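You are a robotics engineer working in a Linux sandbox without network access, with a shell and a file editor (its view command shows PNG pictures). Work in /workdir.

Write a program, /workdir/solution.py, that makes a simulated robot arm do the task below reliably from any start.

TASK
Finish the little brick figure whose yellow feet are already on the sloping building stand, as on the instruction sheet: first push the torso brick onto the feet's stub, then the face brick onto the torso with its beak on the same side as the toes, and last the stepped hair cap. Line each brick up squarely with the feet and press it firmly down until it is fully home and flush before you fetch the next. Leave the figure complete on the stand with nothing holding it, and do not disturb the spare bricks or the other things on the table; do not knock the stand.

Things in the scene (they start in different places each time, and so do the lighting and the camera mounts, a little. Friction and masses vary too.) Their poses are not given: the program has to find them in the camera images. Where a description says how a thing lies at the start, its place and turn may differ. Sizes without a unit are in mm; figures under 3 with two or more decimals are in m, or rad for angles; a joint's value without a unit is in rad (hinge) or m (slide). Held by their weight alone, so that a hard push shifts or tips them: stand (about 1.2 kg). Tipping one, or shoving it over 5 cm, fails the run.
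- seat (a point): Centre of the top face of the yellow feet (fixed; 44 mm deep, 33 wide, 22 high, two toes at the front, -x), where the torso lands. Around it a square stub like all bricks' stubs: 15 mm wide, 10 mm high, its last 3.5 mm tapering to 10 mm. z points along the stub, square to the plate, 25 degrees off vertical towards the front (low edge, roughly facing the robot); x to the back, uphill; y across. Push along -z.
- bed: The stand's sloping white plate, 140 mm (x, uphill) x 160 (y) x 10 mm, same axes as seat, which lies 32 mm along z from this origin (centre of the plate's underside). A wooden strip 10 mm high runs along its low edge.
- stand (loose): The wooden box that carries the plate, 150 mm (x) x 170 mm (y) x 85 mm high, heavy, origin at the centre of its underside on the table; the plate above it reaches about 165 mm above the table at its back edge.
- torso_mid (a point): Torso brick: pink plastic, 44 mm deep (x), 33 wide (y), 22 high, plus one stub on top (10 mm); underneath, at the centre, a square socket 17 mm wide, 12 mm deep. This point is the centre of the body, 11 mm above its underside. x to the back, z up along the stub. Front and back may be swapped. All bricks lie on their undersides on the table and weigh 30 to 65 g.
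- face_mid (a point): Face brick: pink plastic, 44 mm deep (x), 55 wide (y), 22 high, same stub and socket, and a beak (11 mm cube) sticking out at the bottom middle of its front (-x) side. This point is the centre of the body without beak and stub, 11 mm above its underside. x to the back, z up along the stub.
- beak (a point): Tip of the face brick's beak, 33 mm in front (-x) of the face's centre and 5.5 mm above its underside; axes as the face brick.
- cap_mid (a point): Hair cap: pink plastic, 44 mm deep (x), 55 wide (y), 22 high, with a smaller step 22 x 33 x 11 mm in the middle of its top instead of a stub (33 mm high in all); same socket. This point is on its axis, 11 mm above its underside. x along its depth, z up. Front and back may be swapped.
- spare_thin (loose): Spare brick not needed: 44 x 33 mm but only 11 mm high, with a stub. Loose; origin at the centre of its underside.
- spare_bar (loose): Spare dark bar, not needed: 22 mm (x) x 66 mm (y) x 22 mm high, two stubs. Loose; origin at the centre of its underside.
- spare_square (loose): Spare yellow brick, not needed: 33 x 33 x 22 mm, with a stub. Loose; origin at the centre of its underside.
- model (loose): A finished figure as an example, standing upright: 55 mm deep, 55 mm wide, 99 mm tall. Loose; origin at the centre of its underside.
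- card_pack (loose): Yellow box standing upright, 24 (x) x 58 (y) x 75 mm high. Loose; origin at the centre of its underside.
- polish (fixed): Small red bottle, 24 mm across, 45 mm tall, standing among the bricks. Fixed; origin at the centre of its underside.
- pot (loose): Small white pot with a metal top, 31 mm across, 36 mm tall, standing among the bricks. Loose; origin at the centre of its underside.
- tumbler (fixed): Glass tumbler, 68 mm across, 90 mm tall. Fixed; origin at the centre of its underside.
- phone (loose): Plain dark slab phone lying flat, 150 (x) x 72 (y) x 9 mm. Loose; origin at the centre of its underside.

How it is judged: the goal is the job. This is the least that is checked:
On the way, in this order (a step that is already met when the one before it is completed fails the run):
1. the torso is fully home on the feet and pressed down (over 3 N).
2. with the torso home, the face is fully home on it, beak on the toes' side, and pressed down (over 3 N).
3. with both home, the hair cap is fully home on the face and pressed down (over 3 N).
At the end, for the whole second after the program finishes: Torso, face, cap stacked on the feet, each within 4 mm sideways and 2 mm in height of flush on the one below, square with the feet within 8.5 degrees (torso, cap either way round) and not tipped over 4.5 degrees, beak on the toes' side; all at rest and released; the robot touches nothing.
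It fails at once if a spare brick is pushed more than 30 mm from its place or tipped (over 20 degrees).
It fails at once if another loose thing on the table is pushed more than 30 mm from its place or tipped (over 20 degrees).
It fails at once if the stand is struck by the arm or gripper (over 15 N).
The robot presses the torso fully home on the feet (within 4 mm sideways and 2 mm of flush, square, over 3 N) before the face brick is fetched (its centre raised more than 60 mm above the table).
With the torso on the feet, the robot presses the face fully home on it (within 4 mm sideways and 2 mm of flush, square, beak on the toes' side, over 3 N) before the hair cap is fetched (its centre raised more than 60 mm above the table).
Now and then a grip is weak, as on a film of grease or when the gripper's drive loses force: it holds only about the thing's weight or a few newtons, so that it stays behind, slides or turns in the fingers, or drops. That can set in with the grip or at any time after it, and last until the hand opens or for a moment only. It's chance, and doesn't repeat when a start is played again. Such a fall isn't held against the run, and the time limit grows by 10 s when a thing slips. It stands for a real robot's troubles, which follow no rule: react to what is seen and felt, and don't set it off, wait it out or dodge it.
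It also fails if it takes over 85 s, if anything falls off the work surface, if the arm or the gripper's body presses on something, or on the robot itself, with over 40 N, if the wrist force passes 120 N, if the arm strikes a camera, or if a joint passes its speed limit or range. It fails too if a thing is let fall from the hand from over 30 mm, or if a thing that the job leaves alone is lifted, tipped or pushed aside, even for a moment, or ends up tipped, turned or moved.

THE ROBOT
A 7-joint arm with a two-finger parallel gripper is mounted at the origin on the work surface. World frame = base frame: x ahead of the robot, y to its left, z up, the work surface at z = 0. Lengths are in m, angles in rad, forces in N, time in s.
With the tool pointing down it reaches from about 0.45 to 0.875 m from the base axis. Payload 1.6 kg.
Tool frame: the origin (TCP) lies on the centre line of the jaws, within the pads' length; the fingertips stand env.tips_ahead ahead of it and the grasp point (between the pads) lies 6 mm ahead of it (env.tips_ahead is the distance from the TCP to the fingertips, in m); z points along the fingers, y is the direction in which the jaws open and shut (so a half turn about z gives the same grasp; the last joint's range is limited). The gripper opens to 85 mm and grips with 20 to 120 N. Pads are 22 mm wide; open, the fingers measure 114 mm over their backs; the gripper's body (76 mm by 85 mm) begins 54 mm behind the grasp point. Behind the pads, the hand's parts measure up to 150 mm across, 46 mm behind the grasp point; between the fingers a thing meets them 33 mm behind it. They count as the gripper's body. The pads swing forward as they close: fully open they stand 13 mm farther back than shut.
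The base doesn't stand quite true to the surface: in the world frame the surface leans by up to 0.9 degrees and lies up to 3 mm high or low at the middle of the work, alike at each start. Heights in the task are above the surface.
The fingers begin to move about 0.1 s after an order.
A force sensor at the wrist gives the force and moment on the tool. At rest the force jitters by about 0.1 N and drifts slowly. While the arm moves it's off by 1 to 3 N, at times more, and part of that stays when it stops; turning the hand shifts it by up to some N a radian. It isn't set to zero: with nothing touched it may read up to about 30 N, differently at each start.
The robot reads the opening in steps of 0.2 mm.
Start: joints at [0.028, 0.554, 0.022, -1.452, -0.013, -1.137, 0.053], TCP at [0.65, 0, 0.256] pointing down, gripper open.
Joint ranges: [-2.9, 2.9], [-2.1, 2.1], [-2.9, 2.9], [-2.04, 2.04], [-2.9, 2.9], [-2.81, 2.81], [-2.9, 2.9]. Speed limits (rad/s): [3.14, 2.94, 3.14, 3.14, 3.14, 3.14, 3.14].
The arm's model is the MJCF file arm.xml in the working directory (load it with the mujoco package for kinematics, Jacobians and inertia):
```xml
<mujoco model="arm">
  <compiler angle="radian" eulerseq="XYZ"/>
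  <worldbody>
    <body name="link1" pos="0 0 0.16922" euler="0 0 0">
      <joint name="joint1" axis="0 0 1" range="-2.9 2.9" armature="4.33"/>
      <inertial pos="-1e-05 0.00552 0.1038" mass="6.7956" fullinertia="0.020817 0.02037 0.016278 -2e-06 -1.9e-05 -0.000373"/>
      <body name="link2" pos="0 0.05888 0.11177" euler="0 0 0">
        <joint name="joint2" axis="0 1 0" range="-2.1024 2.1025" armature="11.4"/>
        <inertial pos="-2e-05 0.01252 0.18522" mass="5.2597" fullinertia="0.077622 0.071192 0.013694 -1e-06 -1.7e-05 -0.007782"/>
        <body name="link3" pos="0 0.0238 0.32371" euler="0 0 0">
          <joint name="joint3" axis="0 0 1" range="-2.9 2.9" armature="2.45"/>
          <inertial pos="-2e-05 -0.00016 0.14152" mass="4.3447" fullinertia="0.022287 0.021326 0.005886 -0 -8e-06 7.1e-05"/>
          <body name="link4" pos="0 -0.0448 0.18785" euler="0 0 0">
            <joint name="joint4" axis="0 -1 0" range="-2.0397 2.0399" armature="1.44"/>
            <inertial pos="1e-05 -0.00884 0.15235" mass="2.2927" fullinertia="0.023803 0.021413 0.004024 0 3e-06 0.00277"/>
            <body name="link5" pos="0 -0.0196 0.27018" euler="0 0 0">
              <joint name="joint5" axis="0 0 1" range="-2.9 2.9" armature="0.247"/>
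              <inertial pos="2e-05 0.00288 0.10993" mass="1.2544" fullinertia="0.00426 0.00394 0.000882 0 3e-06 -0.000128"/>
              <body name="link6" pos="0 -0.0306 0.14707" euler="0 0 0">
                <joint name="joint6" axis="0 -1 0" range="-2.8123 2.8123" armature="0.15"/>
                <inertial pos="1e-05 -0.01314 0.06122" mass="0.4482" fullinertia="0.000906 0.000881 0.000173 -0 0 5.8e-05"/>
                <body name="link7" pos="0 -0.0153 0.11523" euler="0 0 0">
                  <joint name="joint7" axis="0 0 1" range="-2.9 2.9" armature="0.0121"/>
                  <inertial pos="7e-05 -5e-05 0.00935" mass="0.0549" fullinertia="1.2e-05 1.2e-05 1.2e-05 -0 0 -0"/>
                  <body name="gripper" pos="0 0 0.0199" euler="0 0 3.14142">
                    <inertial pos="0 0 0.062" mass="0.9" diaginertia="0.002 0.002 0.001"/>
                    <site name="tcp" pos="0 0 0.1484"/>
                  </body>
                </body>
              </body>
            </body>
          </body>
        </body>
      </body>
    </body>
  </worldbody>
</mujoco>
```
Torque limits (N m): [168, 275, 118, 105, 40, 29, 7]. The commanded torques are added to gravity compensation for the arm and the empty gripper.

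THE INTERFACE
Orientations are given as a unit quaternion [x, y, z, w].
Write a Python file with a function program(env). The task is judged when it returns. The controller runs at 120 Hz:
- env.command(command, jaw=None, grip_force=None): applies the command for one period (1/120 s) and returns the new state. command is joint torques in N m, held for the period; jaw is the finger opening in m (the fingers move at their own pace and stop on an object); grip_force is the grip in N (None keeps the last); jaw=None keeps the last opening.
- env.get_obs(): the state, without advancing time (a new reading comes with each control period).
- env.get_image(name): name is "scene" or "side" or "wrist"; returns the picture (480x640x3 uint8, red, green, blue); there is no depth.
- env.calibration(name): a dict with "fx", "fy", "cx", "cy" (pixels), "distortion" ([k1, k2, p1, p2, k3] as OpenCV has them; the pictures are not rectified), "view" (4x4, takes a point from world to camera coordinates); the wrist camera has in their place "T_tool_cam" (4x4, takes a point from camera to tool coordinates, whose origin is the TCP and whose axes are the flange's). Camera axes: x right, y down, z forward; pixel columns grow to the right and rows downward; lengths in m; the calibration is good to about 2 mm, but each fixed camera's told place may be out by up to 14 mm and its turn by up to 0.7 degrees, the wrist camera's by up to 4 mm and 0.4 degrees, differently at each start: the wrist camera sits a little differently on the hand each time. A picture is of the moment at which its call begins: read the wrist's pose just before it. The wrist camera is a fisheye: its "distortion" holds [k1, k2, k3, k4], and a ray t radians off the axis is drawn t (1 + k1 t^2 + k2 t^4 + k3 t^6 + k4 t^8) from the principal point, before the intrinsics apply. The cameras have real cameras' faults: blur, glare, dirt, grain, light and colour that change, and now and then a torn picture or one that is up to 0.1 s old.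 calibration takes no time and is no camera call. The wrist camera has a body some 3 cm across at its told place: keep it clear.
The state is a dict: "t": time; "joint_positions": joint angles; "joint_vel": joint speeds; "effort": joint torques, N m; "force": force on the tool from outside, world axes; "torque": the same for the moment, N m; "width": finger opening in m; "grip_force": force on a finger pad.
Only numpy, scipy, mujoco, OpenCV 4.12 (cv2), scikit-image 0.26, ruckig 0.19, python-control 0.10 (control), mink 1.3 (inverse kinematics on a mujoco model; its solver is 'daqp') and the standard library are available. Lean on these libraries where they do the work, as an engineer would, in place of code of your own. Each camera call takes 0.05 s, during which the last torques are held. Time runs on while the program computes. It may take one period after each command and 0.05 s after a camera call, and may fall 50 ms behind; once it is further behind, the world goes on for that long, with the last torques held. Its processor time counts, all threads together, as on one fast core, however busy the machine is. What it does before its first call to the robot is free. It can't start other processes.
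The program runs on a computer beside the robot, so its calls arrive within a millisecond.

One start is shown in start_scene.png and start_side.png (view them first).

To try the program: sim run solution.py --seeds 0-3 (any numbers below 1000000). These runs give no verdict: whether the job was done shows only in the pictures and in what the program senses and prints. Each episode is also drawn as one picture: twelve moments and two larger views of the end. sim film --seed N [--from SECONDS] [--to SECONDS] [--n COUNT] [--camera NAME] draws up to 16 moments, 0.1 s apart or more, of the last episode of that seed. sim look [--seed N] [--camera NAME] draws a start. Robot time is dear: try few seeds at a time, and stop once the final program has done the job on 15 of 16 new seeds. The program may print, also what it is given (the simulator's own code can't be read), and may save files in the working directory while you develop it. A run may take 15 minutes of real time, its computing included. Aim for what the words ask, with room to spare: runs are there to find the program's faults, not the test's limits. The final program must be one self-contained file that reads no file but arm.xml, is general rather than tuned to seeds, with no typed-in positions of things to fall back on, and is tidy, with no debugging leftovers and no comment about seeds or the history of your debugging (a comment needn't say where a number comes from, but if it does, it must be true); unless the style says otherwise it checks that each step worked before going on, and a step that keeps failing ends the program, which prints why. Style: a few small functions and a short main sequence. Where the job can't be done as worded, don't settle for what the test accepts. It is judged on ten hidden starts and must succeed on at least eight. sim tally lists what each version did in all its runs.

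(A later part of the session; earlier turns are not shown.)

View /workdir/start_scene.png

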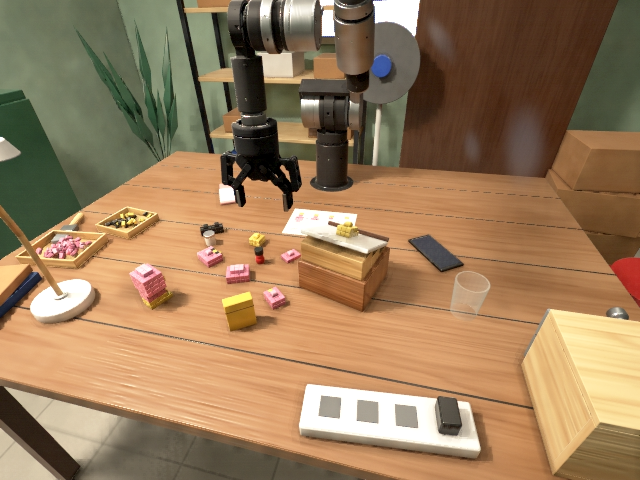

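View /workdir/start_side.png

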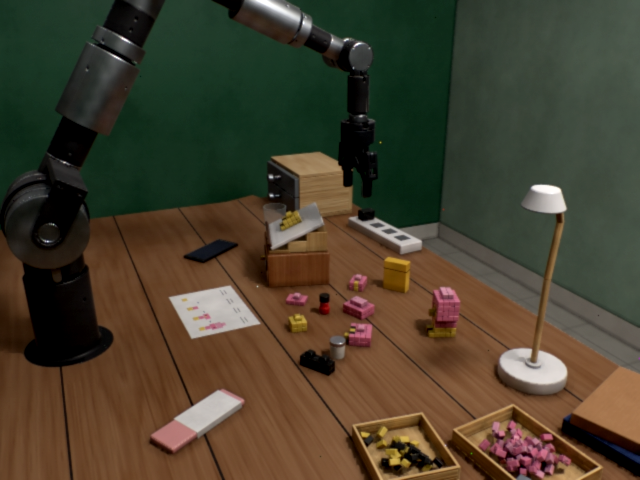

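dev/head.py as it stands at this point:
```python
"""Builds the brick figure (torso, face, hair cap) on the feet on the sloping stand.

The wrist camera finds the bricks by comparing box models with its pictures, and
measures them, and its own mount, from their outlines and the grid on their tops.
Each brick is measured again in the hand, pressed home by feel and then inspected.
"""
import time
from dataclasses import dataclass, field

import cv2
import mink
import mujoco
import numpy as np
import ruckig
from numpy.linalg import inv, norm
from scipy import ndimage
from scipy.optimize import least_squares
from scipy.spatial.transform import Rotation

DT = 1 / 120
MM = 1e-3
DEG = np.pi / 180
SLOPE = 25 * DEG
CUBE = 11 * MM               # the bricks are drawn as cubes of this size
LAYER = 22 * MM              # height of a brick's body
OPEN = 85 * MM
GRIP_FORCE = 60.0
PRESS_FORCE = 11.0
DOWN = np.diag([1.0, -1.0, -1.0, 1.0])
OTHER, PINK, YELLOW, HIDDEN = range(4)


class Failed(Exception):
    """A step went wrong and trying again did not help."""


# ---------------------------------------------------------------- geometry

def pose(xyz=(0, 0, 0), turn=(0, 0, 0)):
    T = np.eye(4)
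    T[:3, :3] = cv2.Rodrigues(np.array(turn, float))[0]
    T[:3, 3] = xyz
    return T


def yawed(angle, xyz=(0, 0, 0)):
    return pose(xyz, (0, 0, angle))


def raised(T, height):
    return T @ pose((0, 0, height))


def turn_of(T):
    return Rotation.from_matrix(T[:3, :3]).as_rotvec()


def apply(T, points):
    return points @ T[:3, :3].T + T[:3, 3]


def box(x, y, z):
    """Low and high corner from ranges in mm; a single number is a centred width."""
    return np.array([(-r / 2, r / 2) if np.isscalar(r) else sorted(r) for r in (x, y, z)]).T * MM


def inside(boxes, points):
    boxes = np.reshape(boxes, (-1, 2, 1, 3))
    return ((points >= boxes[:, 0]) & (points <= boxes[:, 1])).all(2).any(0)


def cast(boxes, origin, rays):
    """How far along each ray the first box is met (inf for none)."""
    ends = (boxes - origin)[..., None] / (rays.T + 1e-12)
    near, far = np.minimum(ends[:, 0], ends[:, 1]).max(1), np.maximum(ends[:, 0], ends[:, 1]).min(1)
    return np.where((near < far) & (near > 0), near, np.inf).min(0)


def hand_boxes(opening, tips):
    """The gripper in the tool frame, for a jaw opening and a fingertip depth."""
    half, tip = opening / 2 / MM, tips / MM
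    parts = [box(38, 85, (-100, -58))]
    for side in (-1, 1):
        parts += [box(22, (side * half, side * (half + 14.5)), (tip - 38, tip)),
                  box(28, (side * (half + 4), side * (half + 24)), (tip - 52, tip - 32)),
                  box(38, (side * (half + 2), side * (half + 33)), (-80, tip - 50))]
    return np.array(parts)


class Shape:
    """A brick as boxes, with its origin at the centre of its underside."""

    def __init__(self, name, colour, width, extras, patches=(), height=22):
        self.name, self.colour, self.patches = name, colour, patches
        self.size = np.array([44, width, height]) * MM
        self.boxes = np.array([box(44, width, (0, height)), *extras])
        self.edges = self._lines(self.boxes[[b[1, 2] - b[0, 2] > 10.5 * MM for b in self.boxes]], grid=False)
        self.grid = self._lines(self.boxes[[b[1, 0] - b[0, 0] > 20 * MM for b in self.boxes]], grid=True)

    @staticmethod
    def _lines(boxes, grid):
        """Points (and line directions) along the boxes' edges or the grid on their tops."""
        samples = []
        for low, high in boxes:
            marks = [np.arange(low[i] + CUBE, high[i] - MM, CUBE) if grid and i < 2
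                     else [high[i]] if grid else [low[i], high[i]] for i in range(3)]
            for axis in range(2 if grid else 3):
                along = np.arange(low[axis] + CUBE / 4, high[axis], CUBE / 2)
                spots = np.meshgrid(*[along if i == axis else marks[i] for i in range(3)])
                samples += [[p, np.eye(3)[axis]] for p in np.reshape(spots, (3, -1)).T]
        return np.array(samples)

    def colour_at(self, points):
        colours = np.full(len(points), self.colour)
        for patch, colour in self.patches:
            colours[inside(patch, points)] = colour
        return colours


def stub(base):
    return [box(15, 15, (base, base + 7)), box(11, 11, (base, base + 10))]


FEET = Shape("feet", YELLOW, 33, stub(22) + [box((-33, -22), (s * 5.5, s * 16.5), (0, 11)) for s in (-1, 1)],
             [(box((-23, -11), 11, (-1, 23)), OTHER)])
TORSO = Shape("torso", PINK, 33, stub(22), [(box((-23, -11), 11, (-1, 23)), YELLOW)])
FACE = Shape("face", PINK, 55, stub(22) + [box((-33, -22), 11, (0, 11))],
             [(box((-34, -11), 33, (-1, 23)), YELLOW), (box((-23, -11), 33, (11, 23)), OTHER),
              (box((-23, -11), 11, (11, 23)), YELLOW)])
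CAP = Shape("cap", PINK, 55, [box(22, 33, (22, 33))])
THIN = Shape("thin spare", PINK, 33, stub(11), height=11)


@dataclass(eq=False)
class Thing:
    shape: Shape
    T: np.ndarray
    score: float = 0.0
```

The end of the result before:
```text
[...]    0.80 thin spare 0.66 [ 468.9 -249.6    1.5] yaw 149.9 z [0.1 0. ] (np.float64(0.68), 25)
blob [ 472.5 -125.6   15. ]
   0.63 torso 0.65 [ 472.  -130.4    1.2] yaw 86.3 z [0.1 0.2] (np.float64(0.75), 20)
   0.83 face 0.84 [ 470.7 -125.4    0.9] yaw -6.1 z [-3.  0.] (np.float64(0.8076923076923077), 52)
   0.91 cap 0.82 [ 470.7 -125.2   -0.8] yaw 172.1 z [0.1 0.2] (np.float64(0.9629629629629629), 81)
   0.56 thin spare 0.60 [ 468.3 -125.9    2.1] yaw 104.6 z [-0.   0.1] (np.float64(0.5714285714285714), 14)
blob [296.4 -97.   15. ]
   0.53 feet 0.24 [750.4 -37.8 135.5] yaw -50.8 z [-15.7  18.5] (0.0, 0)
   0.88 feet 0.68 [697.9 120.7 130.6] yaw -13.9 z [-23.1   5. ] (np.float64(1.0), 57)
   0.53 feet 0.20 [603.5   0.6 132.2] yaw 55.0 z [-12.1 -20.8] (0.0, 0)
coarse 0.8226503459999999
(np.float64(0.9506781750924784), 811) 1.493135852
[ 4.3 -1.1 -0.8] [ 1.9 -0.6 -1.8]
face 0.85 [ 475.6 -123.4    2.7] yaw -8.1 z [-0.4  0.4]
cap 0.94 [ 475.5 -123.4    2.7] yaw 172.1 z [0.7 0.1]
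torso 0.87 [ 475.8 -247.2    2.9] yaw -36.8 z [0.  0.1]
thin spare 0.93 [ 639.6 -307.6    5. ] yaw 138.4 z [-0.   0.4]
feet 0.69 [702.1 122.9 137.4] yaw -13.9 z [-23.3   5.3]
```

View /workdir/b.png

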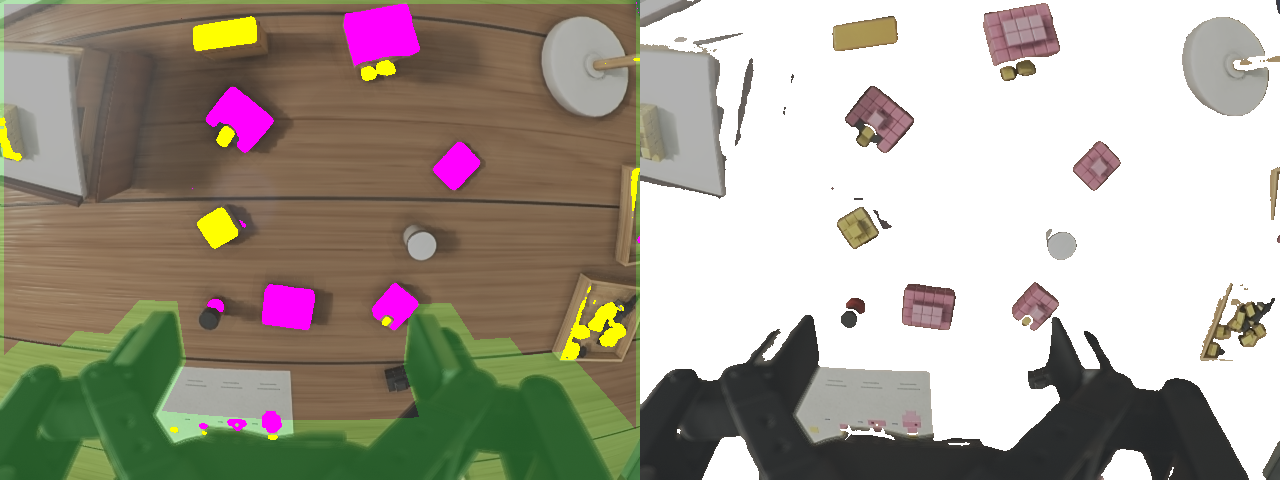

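```bash
cd /workdir; cat > dev/task.py <<'E'
# ---------------------------------------------------------------- the job

def level(T):
    """The pose at the same place and heading with its z axis upright."""
    return yawed(np.arctan2(T[1, 0], T[0, 0]), T[:3, 3])


def tilt(T):
    return np.arccos(np.clip(T[2, 2], -1, 1))


class Builder:
    def __init__(self, env):
        self.env, self.arm = env, Arm(env)
        self.eye = Eye(env.calibration("wrist"), self.arm.breathe)
        self.views, self.bricks, self.figure = [], {}, []

    def look(self):
        """The median of three pictures with the arm at rest, which hides grain and tears."""
        arm, pictures = self.arm, []
        arm.wait(0.25)
        tool = arm.tool()
        for _ in range(3):
            pictures.append(self.env.get_image("wrist"))
            arm.obs = self.env.get_obs()
            arm.wait(2 * DT)
        a, b, c = pictures
        width = arm.obs["width"]
        view = View(np.maximum(np.minimum(a, b), np.minimum(np.maximum(a, b), c)), tool,
                    hand_boxes(width, arm.tips(width)))
        arm.tick()
        return view

    def look_at(self, target, distance):
        """Looks from `distance` at the origin of `target`, the hand pointing down its z axis."""
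        spot = apply(self.eye.mount, np.array([0, -0.05 * distance, distance]))
        self.arm.travel(target @ DOWN @ pose(-spot))
        return self.look()

    def find_bricks(self, views):
        """The best match for each kind of upright pink brick, no patch being used twice."""
        spots, table = [], []
        for view in views:
            for spot in self.eye.blobs(view, PINK, 15 * MM):
                if 0.4 < norm(spot[:2]) < 0.9 and all(norm(spot - s) > 40 * MM for s in spots):
                    row = [self.recognise(views, view, shape, spot) for shape in PINK_SHAPES]
                    if max(thing.score for thing in row) > 0.75:
                        spots.append(spot)
                        table.append(row)
        if not table:
            return {}
        pairs = zip(*linear_sum_assignment([[thing.score for thing in row] for row in table], maximize=True))
        return {PINK_SHAPES[j]: table[i][j] for i, j in pairs if table[i][j].score > 0.65}

    def recognise(self, views, view, shape, spot):
        headings = np.arange(0, 360 if shape.patches else 180, 15) * DEG
        thing = self.eye.match(view, shape, spot, [yawed(a) for a in headings])
        if thing.score > 0.6:
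            self.eye.fit([thing], [view], (8, 8, 0.3, 0.1, 0.1, 15), reaches=(4, 2))
            thing.score = self.eye.agreement(thing, views)
        return thing

    def find_feet(self):
        """Finds the feet from above, then looks at them closely from two sides."""
        slopes = [yawed(a * DEG, (0, 0, FEET_HEIGHT)) @ pose(turn=(0, -SLOPE, 0)) for a in range(-70, 71, 10)]
        for x, y in ((0.62, 0.15), (0.55, 0.25), (0.7, 0.0)):
            view = self.look_at(pose((x, y, FEET_HEIGHT)), 0.34)
            found = [self.eye.match(view, FEET, spot, slopes) for spot in self.eye.blobs(view, YELLOW, FEET_HEIGHT + 15 * MM)]
            feet = max(found, key=lambda thing: thing.score, default=None)
            if feet and feet.score > 0.65:
                self.eye.fit([feet], [view], (8, 8, 0.5, 0.1, 0.1, 8), reaches=(4, 2))
                views = [view]
                for angle in (-50 * DEG, 50 * DEG):
                    views.append(self.look_at(raised(feet.T, LAYER) @ yawed(angle), 0.23))
                if self.eye.agreement(feet, views) > 0.45:
                    return feet, views
        raise Failed("the feet are not to be seen")

    def survey(self):
        """Finds the feet and the bricks, and calibrates the camera's mount on them."""
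        self.views = [self.look_at(yawed(angle * DEG, (x, -0.17, 0)), distance)
                      for angle, x, distance in ((0, 0.58, 0.44), (-65, 0.6, 0.38), (65, 0.6, 0.38))]
        self.bricks = self.find_bricks(self.views)
        feet, views = self.find_feet()
        things = [feet, *self.bricks.values()]
        self.views += views[:1]
        share, _ = self.eye.fit(things, self.views + views[1:], reaches=(6, 3, 1.5), calibrate=True)
        if share < 0.7:
            raise Failed("the camera could not be calibrated")
        self.figure = [feet]

    def obstacles(self, brick, views):
        """Points of whatever stands round a brick: space where no view shows the table, and the stand."""
        steps, heights = np.arange(-90, 91, 3) * MM, np.array([8, 18, 30, 42, 56, 70, 90]) * MM
        local = np.stack(np.meshgrid(steps, steps, heights), -1)
        points = apply(level(brick.T), local.reshape(-1, 3))
        seen, wood = np.zeros((2, len(points)))
        for view in views:
            for part in np.array_split(np.arange(len(points)), 8):
                towards = apply(inv(self.eye.camera(view)), points[part])
                pixels = self.eye.pixels(towards)
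                clear = self.eye.clear(view, pixels, towards)
                column, row = np.rint(pixels[clear]).astype(int).T
                seen[part[clear]] += 1
                wood[part[clear]] += view.wood[row, column]
                self.arm.breathe()
        solid = ((seen >= 2) & (wood < 0.3 * seen)).reshape(local.shape[:3])
        own = (brick.shape.boxes + np.array([[-4, -4, -99], [4, 4, 99]]) * MM)
        solid &= ~inside(own, local.reshape(-1, 3)).reshape(solid.shape)
        solid = ndimage.binary_opening(solid, np.ones((2, 2, 1)))
        solid = np.logical_or.accumulate(solid[..., ::-1], axis=2)[..., ::-1]
        return np.vstack([points[solid.ravel()], self.stand_points()])

    def stand_points(self):
        """The upright sides of the stand, up to its sloping plate."""
        bed = raised(self.figure[0].T, -10 * MM)
        x, y, z = np.meshgrid(np.linspace(-75, 75, 16), np.linspace(-85, 85, 18), np.linspace(0, 1, 15))
        rim = (abs(x) == 75) | (abs(y) == 85)
        top = bed[2, 3] + 15 * MM + x * MM * np.tan(SLOPE)
        return apply(level(bed), np.c_[x[rim] * MM, y[rim] * MM, (z * top)[rim] - bed[2, 3]])

    def clearance(self, tool, opening, points):
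        """The least distance between the hand and the points."""
        boxes = np.array([*hand_boxes(opening, self.arm.tips(opening)), box(76, 85, (-150, -48))])[:, :, None]
        points = apply(inv(tool), points)
        points = points[(abs(points[:, :2]) < 95 * MM).all(1)]
        self.arm.breathe()
        gaps = np.maximum(np.maximum(boxes[:, 0] - points, points - boxes[:, 1]), 0)
        return norm(gaps, axis=2).min(initial=1.0)

    def seat(self):
        """Where the next brick's underside belongs: on the top brick's stub, square with the feet."""
        feet, top = self.figure[0].T, self.figure[-1].T
        x, y, _ = (inv(feet) @ top)[:3, 3]
        return feet @ pose((x, y, LAYER * len(self.figure)))

    def home(self, shape, grasp):
        """The seat, turned about if the brick may be and that suits the wrist better; or None."""
        seats = [self.seat()] + [self.seat() @ yawed(np.pi)] * (shape is not FACE)
        for seat in sorted(seats, key=lambda seat: -(seat @ grasp)[0, 0]):
            if self.arm.solve(raised(seat, RETREAT) @ grasp, seat @ grasp) is not None:
                return seat
        return None

    def plan_grasp(self, brick, points):
        """The reachable grasp (tool pose in the brick's frame) with most room; its jaw width and opening."""
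        options = []
        for quarter, slide, gap in product(range(4), (0, -5, 5), (8, 4)):
            width = brick.shape.size[1 - quarter % 2]
            tip_height = 13 * MM if brick.shape is FACE and quarter % 2 else 6 * MM
            grasp = yawed(quarter * np.pi / 2) @ pose((slide * MM, 0, tip_height + self.arm.tips(width))) @ DOWN
            opening = width + 2 * gap * MM
            room = self.clearance(brick.T @ grasp, opening, points) / MM
            awkward = (1 - (brick.T @ grasp)[0, 0]) + 0.2 * abs(slide) + 0.2 * (8 - gap) + quarter % 2 * (1 + 2 * (brick.shape is FACE))
            options.append((min(room, 8) - awkward, grasp, width, opening))
        for _, grasp, width, opening in sorted(options, key=lambda option: -option[0]):
            tool = brick.T @ grasp
            if self.arm.solve(above(tool, CARRY_HEIGHT), tool) is not None and self.home(brick.shape, grasp) is not None:
                return grasp, width, opening
        raise Failed(f"the {brick.shape.name} brick cannot be grasped where it lies")

    def pick(self, brick):
        """Measures the brick from above, grips it and lifts it. Returns the grasp, or None."""
        arm, start = self.arm, brick.T
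        points = self.obstacles(brick, self.views)
        grasp, width, opening = self.plan_grasp(brick, points)
        arm.travel(above(brick.T @ grasp, LOOK_HEIGHT), brick.T @ grasp)
        view = self.look()
        self.eye.fit([brick], [view], (5, 5, 0.7, 0.3, 0.3, 8))
        if self.eye.agreement(brick, [view]) < 0.7:
            return None
        tool = brick.T @ grasp
        arm.jaw = opening
        gripped = (arm.line(raised(tool, -50 * MM), 0.35, guard=12) and arm.line(tool, 0.12, guard=6)
                   and abs(arm.set_jaw(0.0) - width) < 3 * MM)
        if not gripped:
            arm.set_jaw(opening)
        arm.line(above(tool, CARRY_HEIGHT), 0.3)
        return grasp if gripped and abs(arm.obs["width"] - width) < 3 * MM else None

    def in_hand(self, shape, grasp):
        """The grasp as the camera sees it now, or None if the brick is not seen there."""
        view = self.look()
        held = Thing(shape, view.tool @ inv(grasp))
        axes = abs(grasp[:3, :3])
        self.eye.fit([held], [view], np.r_[axes @ [4, 0.5, 2], axes @ [0.3, 4, 0.3]], reaches=(4, 2, 1))
        return inv(held.T) @ view.tool

    def place(self, shape, grasp):
        arm = self.arm
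        seat = self.home(shape, grasp)
        arm.travel(raised(seat, HOVER) @ grasp, seat @ grasp, raised(seat, RETREAT) @ grasp, pace=0.8)
        grasp = self.in_hand(shape, grasp)
        arm.line(raised(seat, 14 * MM) @ grasp, 0.12, guard=8)
        height, held = arm.press(seat @ grasp, seat, PRESS_FORCE, 4 * MM)
        arm.set_jaw(min(OPEN, arm.obs["width"] + 20 * MM))
        arm.jaw = OPEN
        arm.line(raised(seat, RETREAT) @ grasp, 0.2)
        view = self.look()
        placed = Thing(shape, seat)
        self.eye.fit([placed], [view], (3, 3, 3, 3, 3, 5))
        self.figure.append(placed)


def above(T, height):
    return pose((0, 0, height - T[2, 3])) @ T


def program(env):
    builder = Builder(env)
    try:
        builder.survey()
        for shape in (TORSO, FACE, CAP):
            grasp = builder.pick(builder.bricks[shape])
            if grasp is None:
                raise Failed("pick")
            builder.place(shape, grasp)
    except Failed as why:
        print(f"Stopped: {why}.")
E
python - <<'E'
s=open('/workdir/dev/head.py').read()
s=s.replace('''DOWN = np''','''FEET_HEIGHT = 134 * MM        # of the feet's underside over the table
LOOK_HEIGHT, CARRY_HEIGHT = 0.2, 0.24
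HOVER, RETREAT = 45 * MM, 80 * MM
DOWN = np''')
s=s.replace('import least_squares','import least_squares, linear_sum_assignment').replace('dataclass, field','dataclass\nfrom itertools import product')
s=s.replace('height=11)\n','height=11)\nPINK_SHAPES = (TORSO, FACE, CAP, THIN)\n')
open('/workdir/dev/head.py','w').write(s)
E
cat > dev/debug.py <<'E'

# ---- development logging
import pickle, traceback
np.set_printoptions(precision=1,suppress=True,linewidth=170)
_L={'log':[],'views':[],'ev':[]}; _S={}
def _p(T): return f"{T[:3,3]*1e3} r{turn_of(T)/DEG}"
def _say(*a): print('%5.1f'%_S['b'].arm.obs['t'],*a)
def _wrap(cls,name,after):
    f=getattr(cls,name,None)
    if f is None: return
    def g(self,*a,**k):
        r=f(self,*a,**k); after(self,r,*a,**k); return r
    setattr(cls,name,g)
_wrap(Builder,'__init__',lambda s,r,*a:_S.update(b=s))
_wrap(Arm,'tick',lambda s,r,*a:_L['log'].append(np.r_[s.obs['t'],s.q,s.obs['joint_positions'],s.obs['force'],s.obs['width'],s.obs['grip_force'],s.jaw]))
_wrap(View,'__init__',lambda s,r,p,t,h:_L['views'].append((t,p,h,_S['b'].arm.obs['t'])))
_wrap(Builder,'find_bricks',lambda s,r,*a:_say('bricks',[f"{t.shape.name} {t.score:.2f} {t.T[:3,3]*1e3} {turn_of(t.T)[2]/DEG:.0f}" for t in r.values()]))
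_wrap(Builder,'survey',lambda s,r:(_L.update(mount=s.eye.mount,feet=s.figure[0].T),_say('mount',(s.eye.mount-s.eye.told)[:3,3]*1e3,'feet',_p(s.figure[0].T),'z',np.array([t.T[2,3]*1e3 for t in s.bricks.values()]))))
def _pg(s,r,b,pts):
    _S['g']=r[0]; _say('plan',b.shape.name,r[0][:3,3]*1e3,'k%.0f'%(np.arctan2(r[0][1,0],r[0][0,0])/DEG),'open %.0f room %.1f'%(r[2]*1e3,1e3*s.clearance(b.T@r[0],r[2],pts))); _L['ev'].append(('obst',b.T,pts,r))
_wrap(Builder,'plan_grasp',_pg)
_wrap(Builder,'in_hand',lambda s,r,sh,g:(_L['ev'].append(('hand',sh.name,g,len(_L['views'])-1)),_say('in hand',None if r is None else _p(inv(g)@r), 'w %.1f'%(s.arm.obs['width']*1e3),_S.get('fit'),_S.get('ag'))))
_wrap(Arm,'press',lambda s,r,h,ax,*a,**k:_say('press h %.1f'%(r[0]*1e3),r[1],'side',(ax[:3,:3].T@(s.tool()-h)[:3,3])[:2]*1e3))
_wrap(Arm,'line',lambda s,r,*a,**k:r or _say('GUARD',_p(s.tool())))
_wrap(Eye,'fit',lambda s,r,*a,**k:(_S.update(fit='fit %.2f/%d'%r),k.get('calibrate') and _say('calib',_S['fit'])))
_wrap(Eye,'agreement',lambda s,r,*a,**k:_S.update(ag='ag %.2f'%r))
_wrap(Builder,'pick',lambda s,r,b,*a:_say('picked' if r is not None else 'PICK FAILED',_p(b.T),'w %.1f'%(s.arm.obs['width']*1e3),_S['fit'],_S['ag']))
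_wrap(Builder,'place',lambda s,r,*a:_say('placed',r if not isinstance(r,Thing) else '',_p(inv(s.figure[0].T)@s.figure[-1].T),_S['fit'],_S['ag']))
_wrap(Builder,'inspect',lambda s,r,*a:_say('inspect',None if r is None else _p(inv(s.seat())@r.T),_S['fit'],_S['ag']))
for _n in ('search','put_back','tamp','turn_up'): _wrap(Builder,_n,lambda s,r,*a,_n=_n:_say(_n.upper(),_p(r.T)+' %.2f'%r.score if isinstance(r,Thing) else r))
_program=program
def program(env):
    try: _program(env)
    except Exception: traceback.print_exc(file=__import__('sys').stdout)
    _L['log']=np.array(_L['log']); _L['cal']=env.calibration('wrist')
    name='data/r%d.pkl'%(int(_L['views'][0][1].sum())%100000); print(name)
    pickle.dump(_L,open(name,'wb'))
E
cat > dev/build.sh <<'E'
cd /workdir; cat dev/head.py dev/vision.py dev/arm.py dev/task.py > solution.py; cat solution.py dev/debug.py > dbg.py
E
sh dev/build.sh; sim run dbg.py --seeds 1
```

```text
seed 1: ran (42.68 s)
  peaks (forces smoothed over 0.04 s; joint_speed as a share of its limit): {'wrist_N': 22.98, 'joint_speed': 0.61}
  printed:
      5.5 bricks ['cap 0.85 [ 554.4 -226.1   -0. ] 167', 'face 0.80 [ 470.9 -134.4    0. ] -4', 'torso 0.78 [457.2 -58.3  -0. ] -0', 'thin spare 0.83 [ 440.8 -252.5   -0. ] 165']
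     11.4 calib fit 0.94/1058
     11.4 mount [ 2.5  2.  -1. ] feet [643.  174.6 136.9] r[  4.7 -24.1  15.4] z [4.  3.2 3.4 3. ]
     11.5 plan torso [ 0.   0.  29.9] k0 open 49 room 0.0
     15.5 picked [462.3 -61.3   3.3] r[-0.1  0.2  0.1] w 31.6 fit 0.97/36 ag 0.90
     17.3 in hand [-0.7  0.3 -0.6] r[0.  0.5 0.2] w 31.6 fit 1.00/27 ag 0.90
     19.4 press h 1.4 True side [ 0.1 -0. ]
     20.8 placed None [-1.4  0.  21.8] r[-1.1 -0.5  0.2] fit 1.00/56 ag 0.90
     20.9 plan face [ 0.   0.  26.8] k0 open 71 room 0.0
     25.0 picked [ 475.8 -136.8    3. ] r[-0.6 -0.1 -3.7] w 53.6 fit 1.00/58 ag 0.89
     26.6 in hand [-0.8  0.1  0.2] r[-0.4  0.9  0.1] w 53.6 fit 0.93/44 ag 0.89
     28.6 press h 2.0 True side [0.1 0.1]
     30.0 placed None [-2.9  0.1 44.3] r[-1.3 -0.1  0.2] fit 0.97/62 ag 0.89
     30.1 plan cap [ 0.   0.  28.7] k-90 open 60 room 6.6
     34.6 picked [ 558.4 -227.7    3.7] r[  0.    0.6 166.9] w 42.6 fit 1.00/75 ag 1.00
     37.8 in hand [ 0.7  0.  -0. ] r[-0.  -0.2 -0. ] w 42.6 fit 0.96/49 ag 1.00
     39.9 press h 1.6 True side [ 0.5 -0.2]
     41.4 placed None [-3.9 -0.4 66.5] r[-1.3 -1.2  0.2] fit 1.00/66 ag 1.00
    data/r29137.pkl
seed 1 drawn, picture: /workdir/pics/film_4_1.png
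1 run
```

View /workdir/pics/film_4_1.png

```bash
cd /workdir; cat > dev/rv.py <<'E'
import pickle,sys,cv2,numpy as np
L=pickle.load(open(sys.argv[1],'rb'))
idx=eval(sys.argv[2]) if len(sys.argv)>2 else range(len(L['views']))
im=[cv2.putText(L['views'][i][1][...,::-1].copy(),'%d t=%.1f'%(i,L['views'][i][3]),(5,20),0,.7,(255,255,255),2) for i in idx]
n=3 if len(im)<=9 else 4
while len(im)%n: im.append(im[0]*0)
o=np.vstack([np.hstack(im[i:i+n]) for i in range(0,len(im),n)])
cv2.imwrite('a.png',o if n==3 else cv2.resize(o,None,fx=.75,fy=.75,interpolation=cv2.INTER_AREA))
E
python dev/rv.py data/r29137.pkl 'range(6,15)'; python -c "import matplotlib; print(matplotlib.__version__)"
python - <<'E'
import pickle,numpy as np
np.set_printoptions(precision=2,suppress=True,linewidth=170)
L=pickle.load(open('/workdir/data/r29137.pkl','rb'));g=L['log']
m=(g[:,0]>13)&(g[:,0]<20.2)
for r in g[m][::10]: print('%.2f'%r[0],r[15:18],r[18]*1e3,'%.1f'%r[19],(r[1:8]-r[8:15])*1e3)
print(np.sort(np.diff(g[:,0]))[-60:])
E
```

View /workdir/a.png

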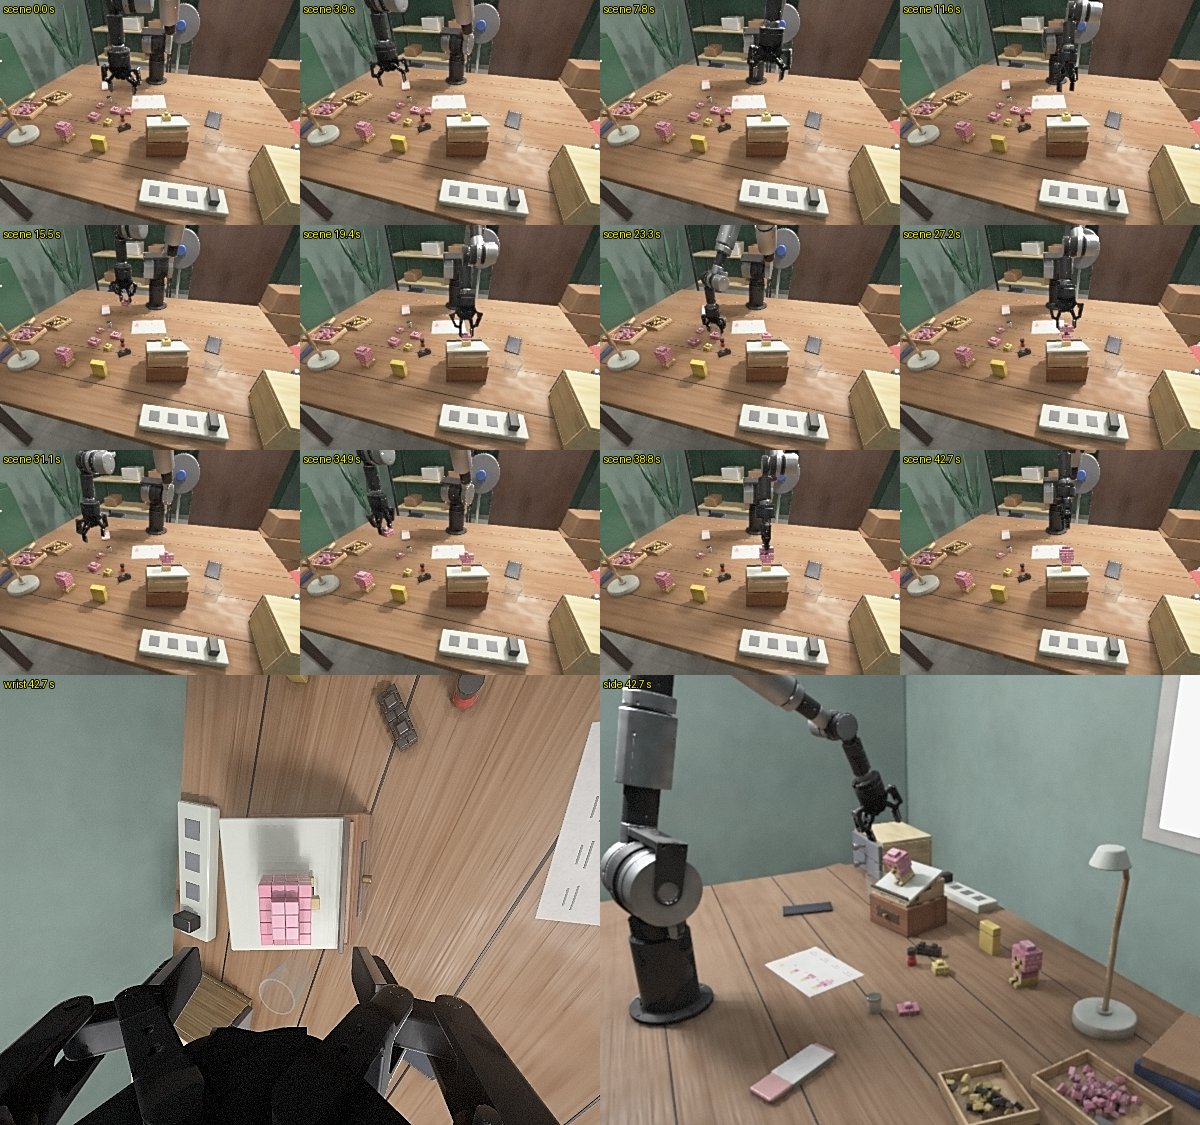

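```text
3.11.2
13.01 [ 0.73 -5.52  0.44] 75.03599999999999 0.0 [ 0.24 -3.14  0.11 -0.23 -2.09 -1.08 -1.57]
13.09 [ 0.8  -3.14 -1.77] 63.375 0.0 [ 0.53 -5.4   0.08  0.9  -4.51 -4.27  1.81]
13.18 [ 0.76 -3.37 -2.05] 51.03799999999999 0.0 [ 0.63 -6.25  0.03  0.86 -5.92 -4.91  3.85]
13.26 [ 1.28 -4.09 -4.14] 49.01 0.0 [ 0.54 -5.05 -0.    0.38 -5.37 -3.55  4.36]
13.34 [ 1.2  -4.8  -3.67] 49.01 0.0 [ 0.23 -2.31 -0.    0.04 -2.89 -1.46  3.22]
13.43 [ 1.07 -4.73 -1.98] 49.01 0.0 [-0.04  0.15  0.02 -0.12 -0.46 -0.04  1.69]
13.51 [ 0.67 -4.5  -1.01] 49.01 0.0 [ 0.02  0.17  0.03 -0.02 -0.36  0.02  0.96]
13.59 [ 0.75 -5.2  -1.61] 49.01 0.0 [ 0.16 -0.7   0.03  0.12 -1.23 -0.71  1.16]
13.68 [ 0.98 -4.89 -1.59] 49.01 0.0 [ 0.26 -1.83  0.02  0.06 -2.38 -1.39  1.85]
13.76 [ 1.05 -4.7  -1.9 ] 49.01 0.0 [ 0.27 -2.53 -0.    0.14 -3.13 -1.64  2.38]
13.84 [ 0.82 -4.67 -3.16] 49.01 0.0 [ 0.28 -2.47 -0.02  0.01 -3.28 -1.5   2.63]
13.93 [ 0.75 -4.4  -2.8 ] 49.01 0.0 [ 0.25 -1.83 -0.01  0.15 -2.6  -1.13  2.36]
14.01 [ 1.04 -4.83 -2.64] 49.01 0.0 [ 0.09 -0.85 -0.02  0.42 -1.41 -0.7   1.71]
14.09 [ 0.55 -4.58 -1.65] 49.01 0.0 [ 0.01  0.06  0.02  0.52 -0.37 -0.22  0.87]
14.18 [ 0.76 -4.49 -1.85] 49.01 0.0 [ 0.02  0.07  0.    0.51 -0.35 -0.19  0.84]
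14.26 [ 0.78 -4.86 -2.03] 43.09499999999999 0.0 [ 0.02  0.09  0.    0.51 -0.34 -0.19  0.85]
14.34 [-5.59 -1.86 23.09] 31.602999999999998 59.9 [-0.04  0.36  0.32  0.28 -0.27  0.46  0.85]
14.43 [ 0.11 -1.86 10.66] 31.602999999999998 58.8 [-0.05  0.24  0.65  0.04 -0.33  0.88  0.86]
14.51 [ 0.08 -4.12 -3.83] 31.602999999999998 59.5 [ 0.16 -0.25  0.58  0.19 -1.93  0.13  2.31]
14.59 [ 1.01 -4.43 -4.08] 31.602999999999998 59.5 [ 1.04  0.2   0.6  -0.18 -3.76 -2.92  6.16]
14.68 [ 1.6  -4.48 -3.92] 31.602999999999998 59.5 [ 1.09  2.22  0.6  -0.48 -0.09 -1.1   1.7 ]
14.76 [ 1.1  -4.12 -3.91] 31.602999999999998 59.5 [ 0.41  4.3   0.62  0.54  3.45  1.01 -2.2 ]
14.84 [ 0.81 -4.2  -2.57] 31.602999999999998 59.5 [-0.17  5.75  0.61  0.58  5.54  3.05 -4.52]
14.93 [ 0.81 -5.38 -2.99] 31.602999999999998 59.5 [-0.39  6.3   0.5  -0.62  6.2   4.73 -5.5 ]
15.01 [ 0.67 -5.56 -1.59] 31.602999999999998 59.5 [-0.51  6.    0.32 -1.55  5.73  5.67 -5.48]
15.09 [ 0.67 -5.29 -1.04] 31.602999999999998 59.5 [-0.48  5.    0.18 -2.04  4.69  5.67 -4.88]
15.18 [ 0.83 -4.77 -2.07] 31.602999999999998 59.5 [-0.39  3.6   0.13 -1.96  3.5   4.82 -3.82]
15.26 [ 0.85 -4.24 -1.98] 31.602999999999998 59.5 [-0.22  2.16  0.08 -1.47  2.32  3.37 -2.74]
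15.34 [ 0.98 -4.95 -2.27] 31.602999999999998 59.5 [-0.05  0.92  0.09 -0.69  1.2   1.72 -1.68]
15.43 [ 1.07 -4.85 -2.12] 31.602999999999998 59.5 [ 0.05 -0.03  0.07  0.04  0.52  0.42 -0.9 ]
15.51 [ 0.73 -4.56 -2.61] 31.602999999999998 59.5 [ 0.06 -0.2  -0.01  0.19  0.35  0.23 -0.73]
15.59 [ 0.12 -5.04 -2.71] 31.602999999999998 59.5 [-0.02 -0.12 -0.4   0.05  0.24  2.12  0.08]
15.68 [-0.19 -4.95 -2.5 ] 31.602999999999998 59.5 [-0.34 -0.04 -1.11 -0.58  0.65  2.01 -0.59]
15.76 [ 0.42 -4.5  -3.12] 31.602999999999998 59.5 [-1.11 -0.08 -2.01 -1.56  1.12 -0.06 -1.02]
15.84 [ 0.15 -5.79 -2.58] 31.602999999999998 59.5 [-1.38 -0.05 -3.08 -1.19  1.46 -2.16 -1.47]
15.93 [ 0.72 -5.11 -2.12] 31.602999999999998 59.5 [-0.81  0.03 -4.24 -0.58  1.74 -3.88 -1.99]
16.01 [ 0.8  -6.08 -2.32] 31.602999999999998 59.5 [-0.37  0.03 -5.23 -0.14  2.01 -5.22 -2.47]
16.09 [-0.46 -5.92 -3.13] 31.602999999999998 59.5 [-0.1  -0.02 -5.79  0.13  2.21 -5.9  -2.91]
16.18 [-0.48 -3.46 -2.12] 31.602999999999998 59.5 [ 0.03  0.04 -5.93  0.25  2.28 -6.01 -3.15]
16.26 [ 1.24 -3.74 -2.35] 31.602999999999998 59.5 [ 0.08  0.07 -5.69  0.28  2.09 -5.74 -3.17]
16.34 [ 0.47 -3.8  -1.82] 31.602999999999998 59.5 [ 0.08  0.04 -4.92  0.24  1.81 -5.03 -2.98]
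16.43 [ 1.14 -4.11 -2.25] 31.602999999999998 59.5 [ 0.07  0.06 -3.9   0.27  1.44 -3.92 -2.62]
16.51 [-0.22 -4.35 -2.82] 31.602999999999998 59.5 [ 0.1   0.08 -2.9   0.22  1.13 -2.85 -2.1 ]
16.59 [ 0.27 -3.37 -2.31] 31.602999999999998 59.5 [ 0.04  0.11 -1.88  0.17  0.75 -1.78 -1.58]
16.68 [ 0.12 -4.21 -2.15] 31.602999999999998 59.5 [ 0.04  0.04 -0.88  0.13  0.45 -0.83 -1.06]
16.76 [ 0.32 -4.44 -2.3 ] 31.602999999999998 59.5 [ 0.03  0.03 -0.33  0.01  0.22 -0.25 -0.6 ]
16.84 [ 0.42 -4.68 -2.34] 31.602999999999998 59.5 [ 0.07  0.04 -0.22  0.04  0.17 -0.15 -0.49]
16.93 [ 0.18 -4.6  -2.4 ] 31.602999999999998 59.5 [ 0.08  0.04 -0.22  0.06  0.16 -0.15 -0.48]
17.01 [ 0.29 -4.68 -2.23] 31.602999999999998 59.5 [ 0.08  0.05 -0.23  0.04  0.17 -0.16 -0.48]
17.14 [ 0.19 -4.7  -2.  ] 31.602999999999998 59.5 [ 0.08  0.31 -0.2   0.03  0.18 -0.16 -0.48]
17.32 [-0.07 -4.42 -2.1 ] 31.602999999999998 59.5 [ 0.07  0.39 -0.22  0.04  0.18 -0.   -0.47]
17.41 [-0.25 -4.76 -1.88] 31.602999999999998 59.5 [ 0.07  0.18 -0.22  0.09  0.59 -0.42 -0.72]
17.49 [ 0.58 -4.8  -1.89] 31.602999999999998 59.5 [ 0.04 -0.91 -0.23  0.23  1.74 -1.43 -1.36]
17.57 [ 0.2  -4.29 -2.46] 31.602999999999998 59.5 [ 0.09 -1.56 -0.23  0.14  3.45 -1.87 -2.4 ]
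17.66 [-0.01 -4.4  -2.87] 31.602999999999998 59.5 [ 0.08 -1.39 -0.24  0.08  3.76 -1.45 -3.43]
17.74 [ 0.62 -3.67 -2.67] 31.602999999999998 59.5 [ 0.08 -0.52 -0.24  0.06  2.36 -0.59 -4.08]
17.82 [ 0.5  -3.97 -2.03] 31.602999999999998 59.5 [ 0.08  0.07 -0.24  0.04  1.39  0.   -3.55]
17.91 [ 0.61 -4.23 -1.9 ] 31.602999999999998 59.5 [ 0.08  0.07 -0.22  0.06  0.77  0.03 -1.51]
17.99 [ 0.39 -4.15 -1.12] 31.602999999999998 59.5 [ 0.05  0.51 -0.22  0.12  0.43  0.27 -0.63]
18.07 [ 0.56 -4.04 -1.61] 31.602999999999998 59.5 [ 0.11 -0.07 -0.24  0.63  0.28 -0.58 -0.2 ]
18.16 [ 0.43 -4.8  -1.94] 31.602999999999998 59.5 [ 0.15 -0.32 -0.25  1.08  0.21 -0.87 -0.07]
18.24 [ 0.48 -4.49 -1.79] 31.602999999999998 59.5 [ 0.18 -0.37 -0.24  1.33  0.13 -0.86 -0.24]
18.32 [ 0.35 -4.57 -1.84] 31.602999999999998 59.5 [ 0.2  -0.28 -0.22  0.83  0.06 -0.61 -0.42]
18.41 [ 0.61 -4.75 -1.99] 31.602999999999998 59.5 [ 0.26 -0.32 -0.23  0.46  0.06 -0.43 -0.54]
18.49 [-0.07 -4.34 -1.84] 31.602999999999998 59.5 [ 0.28 -0.27 -0.23  0.21  0.   -0.34  0.47]
18.57 [ 0.38 -4.33 -2.28] 31.602999999999998 59.5 [ 0.32 -0.33 -0.23  0.12  0.01 -0.33  0.36]
18.66 [ 0.54 -4.57 -1.94] 31.602999999999998 59.5 [ 0.34 -0.32 -0.22  0.1   0.15 -0.18  0.24]
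18.74 [ 0.36 -4.52 -2.14] 31.602999999999998 59.5 [ 0.37 -0.12 -0.24  0.04  0.22 -0.05  0.15]
18.82 [-4.95 -5.55  5.95] 31.602999999999998 60.6 [ 0.34  0.14 -0.22 -0.11  0.27  0.47  0.1 ]
18.91 [-4.64 -6.09  5.67] 31.602999999999998 60.6 [ 0.36  0.31 -0.23 -0.2   0.05  0.7   0.09]
18.99 [-5.15 -6.07  7.2 ] 31.602999999999998 60.8 [ 0.39  0.4  -0.2  -0.28 -0.04  0.85  0.09]
19.07 [-5.62 -6.43  8.21] 31.602999999999998 60.9 [ 0.39  0.35 -0.2  -0.38 -0.03  0.91  0.07]
19.16 [-5.7  -6.3   8.07] 31.602999999999998 60.9 [ 0.39  0.24 -0.18 -0.48 -0.01  0.91  0.07]
19.24 [-5.68 -5.97  8.1 ] 31.602999999999998 60.9 [ 0.38 -0.09 -0.2  -0.6  -0.04  0.73  0.09]
19.32 [-2.51 -6.26  1.62] 31.602999999999998 60.1 [ 0.35 -0.73 -0.2  -0.67 -0.08  0.03  0.14]
19.41 [ 0.22 -4.77 -1.65] 31.602999999999998 59.5 [ 0.24 -0.75 -0.22 -0.73 -0.13 -0.73  0.16]
19.49 [ 0.79 -4.65 -1.4 ] 36.335 0.0 [ 0.04 -0.76 -0.25 -0.78 -0.12 -0.8   0.16]
19.57 [ 0.74 -4.51 -1.75] 48.503 0.0 [-0.01 -0.58 -0.25 -0.65 -0.11 -0.8   0.16]
19.66 [ 0.18 -4.8  -1.52] 51.544999999999995 0.0 [-0.03 -0.33 -0.24 -0.35 -0.13 -0.81  0.16]
19.74 [ 0.32 -4.97 -2.27] 51.544999999999995 0.0 [-0.01 -0.12 -0.23 -0.12 -0.19 -1.53  0.22]
19.82 [ 1.35 -4.77 -2.44] 56.276999999999994 0.0 [-0.13  1.01 -0.04  0.31 -0.84 -2.47  0.81]
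19.91 [ 0.88 -4.18 -2.31] 68.107 0.0 [-0.42  2.62  0.15  0.46 -2.3  -0.1   2.19]
19.99 [-0.06 -4.79 -2.02] 79.43 0.0 [-0.86  3.62  0.28  0.38 -4.18  1.72  3.93]
20.07 [-0.72 -4.43 -0.94] 85.007 0.0 [-1.27  3.61  0.38  0.15 -3.53  2.5   5.51]
20.16 [-0.29 -4.12 -0.4 ] 85.007 0.0 [-0.97  2.71  0.4  -0.   -1.99  2.19  3.12]
[0.01 0.01 0.01 0.01 0.01 0.01 0.01 0.01 0.01 0.01 0.01 0.01 0.01 0.01 0.01 0.06 0.06 0.06 0.06 0.06 0.06 0.06 0.06 0.06 0.06 0.06 0.06 0.06 0.06 0.06 0.06 0.06 0.06
 0.06 0.06 0.06 0.06 0.06 0.06 0.06 0.06 0.06 0.06 0.06 0.06 0.06 0.06 0.06 0.06 0.06 0.06 0.06 0.06 0.06 0.06 0.06 0.06 0.06 0.06 0.06]
```

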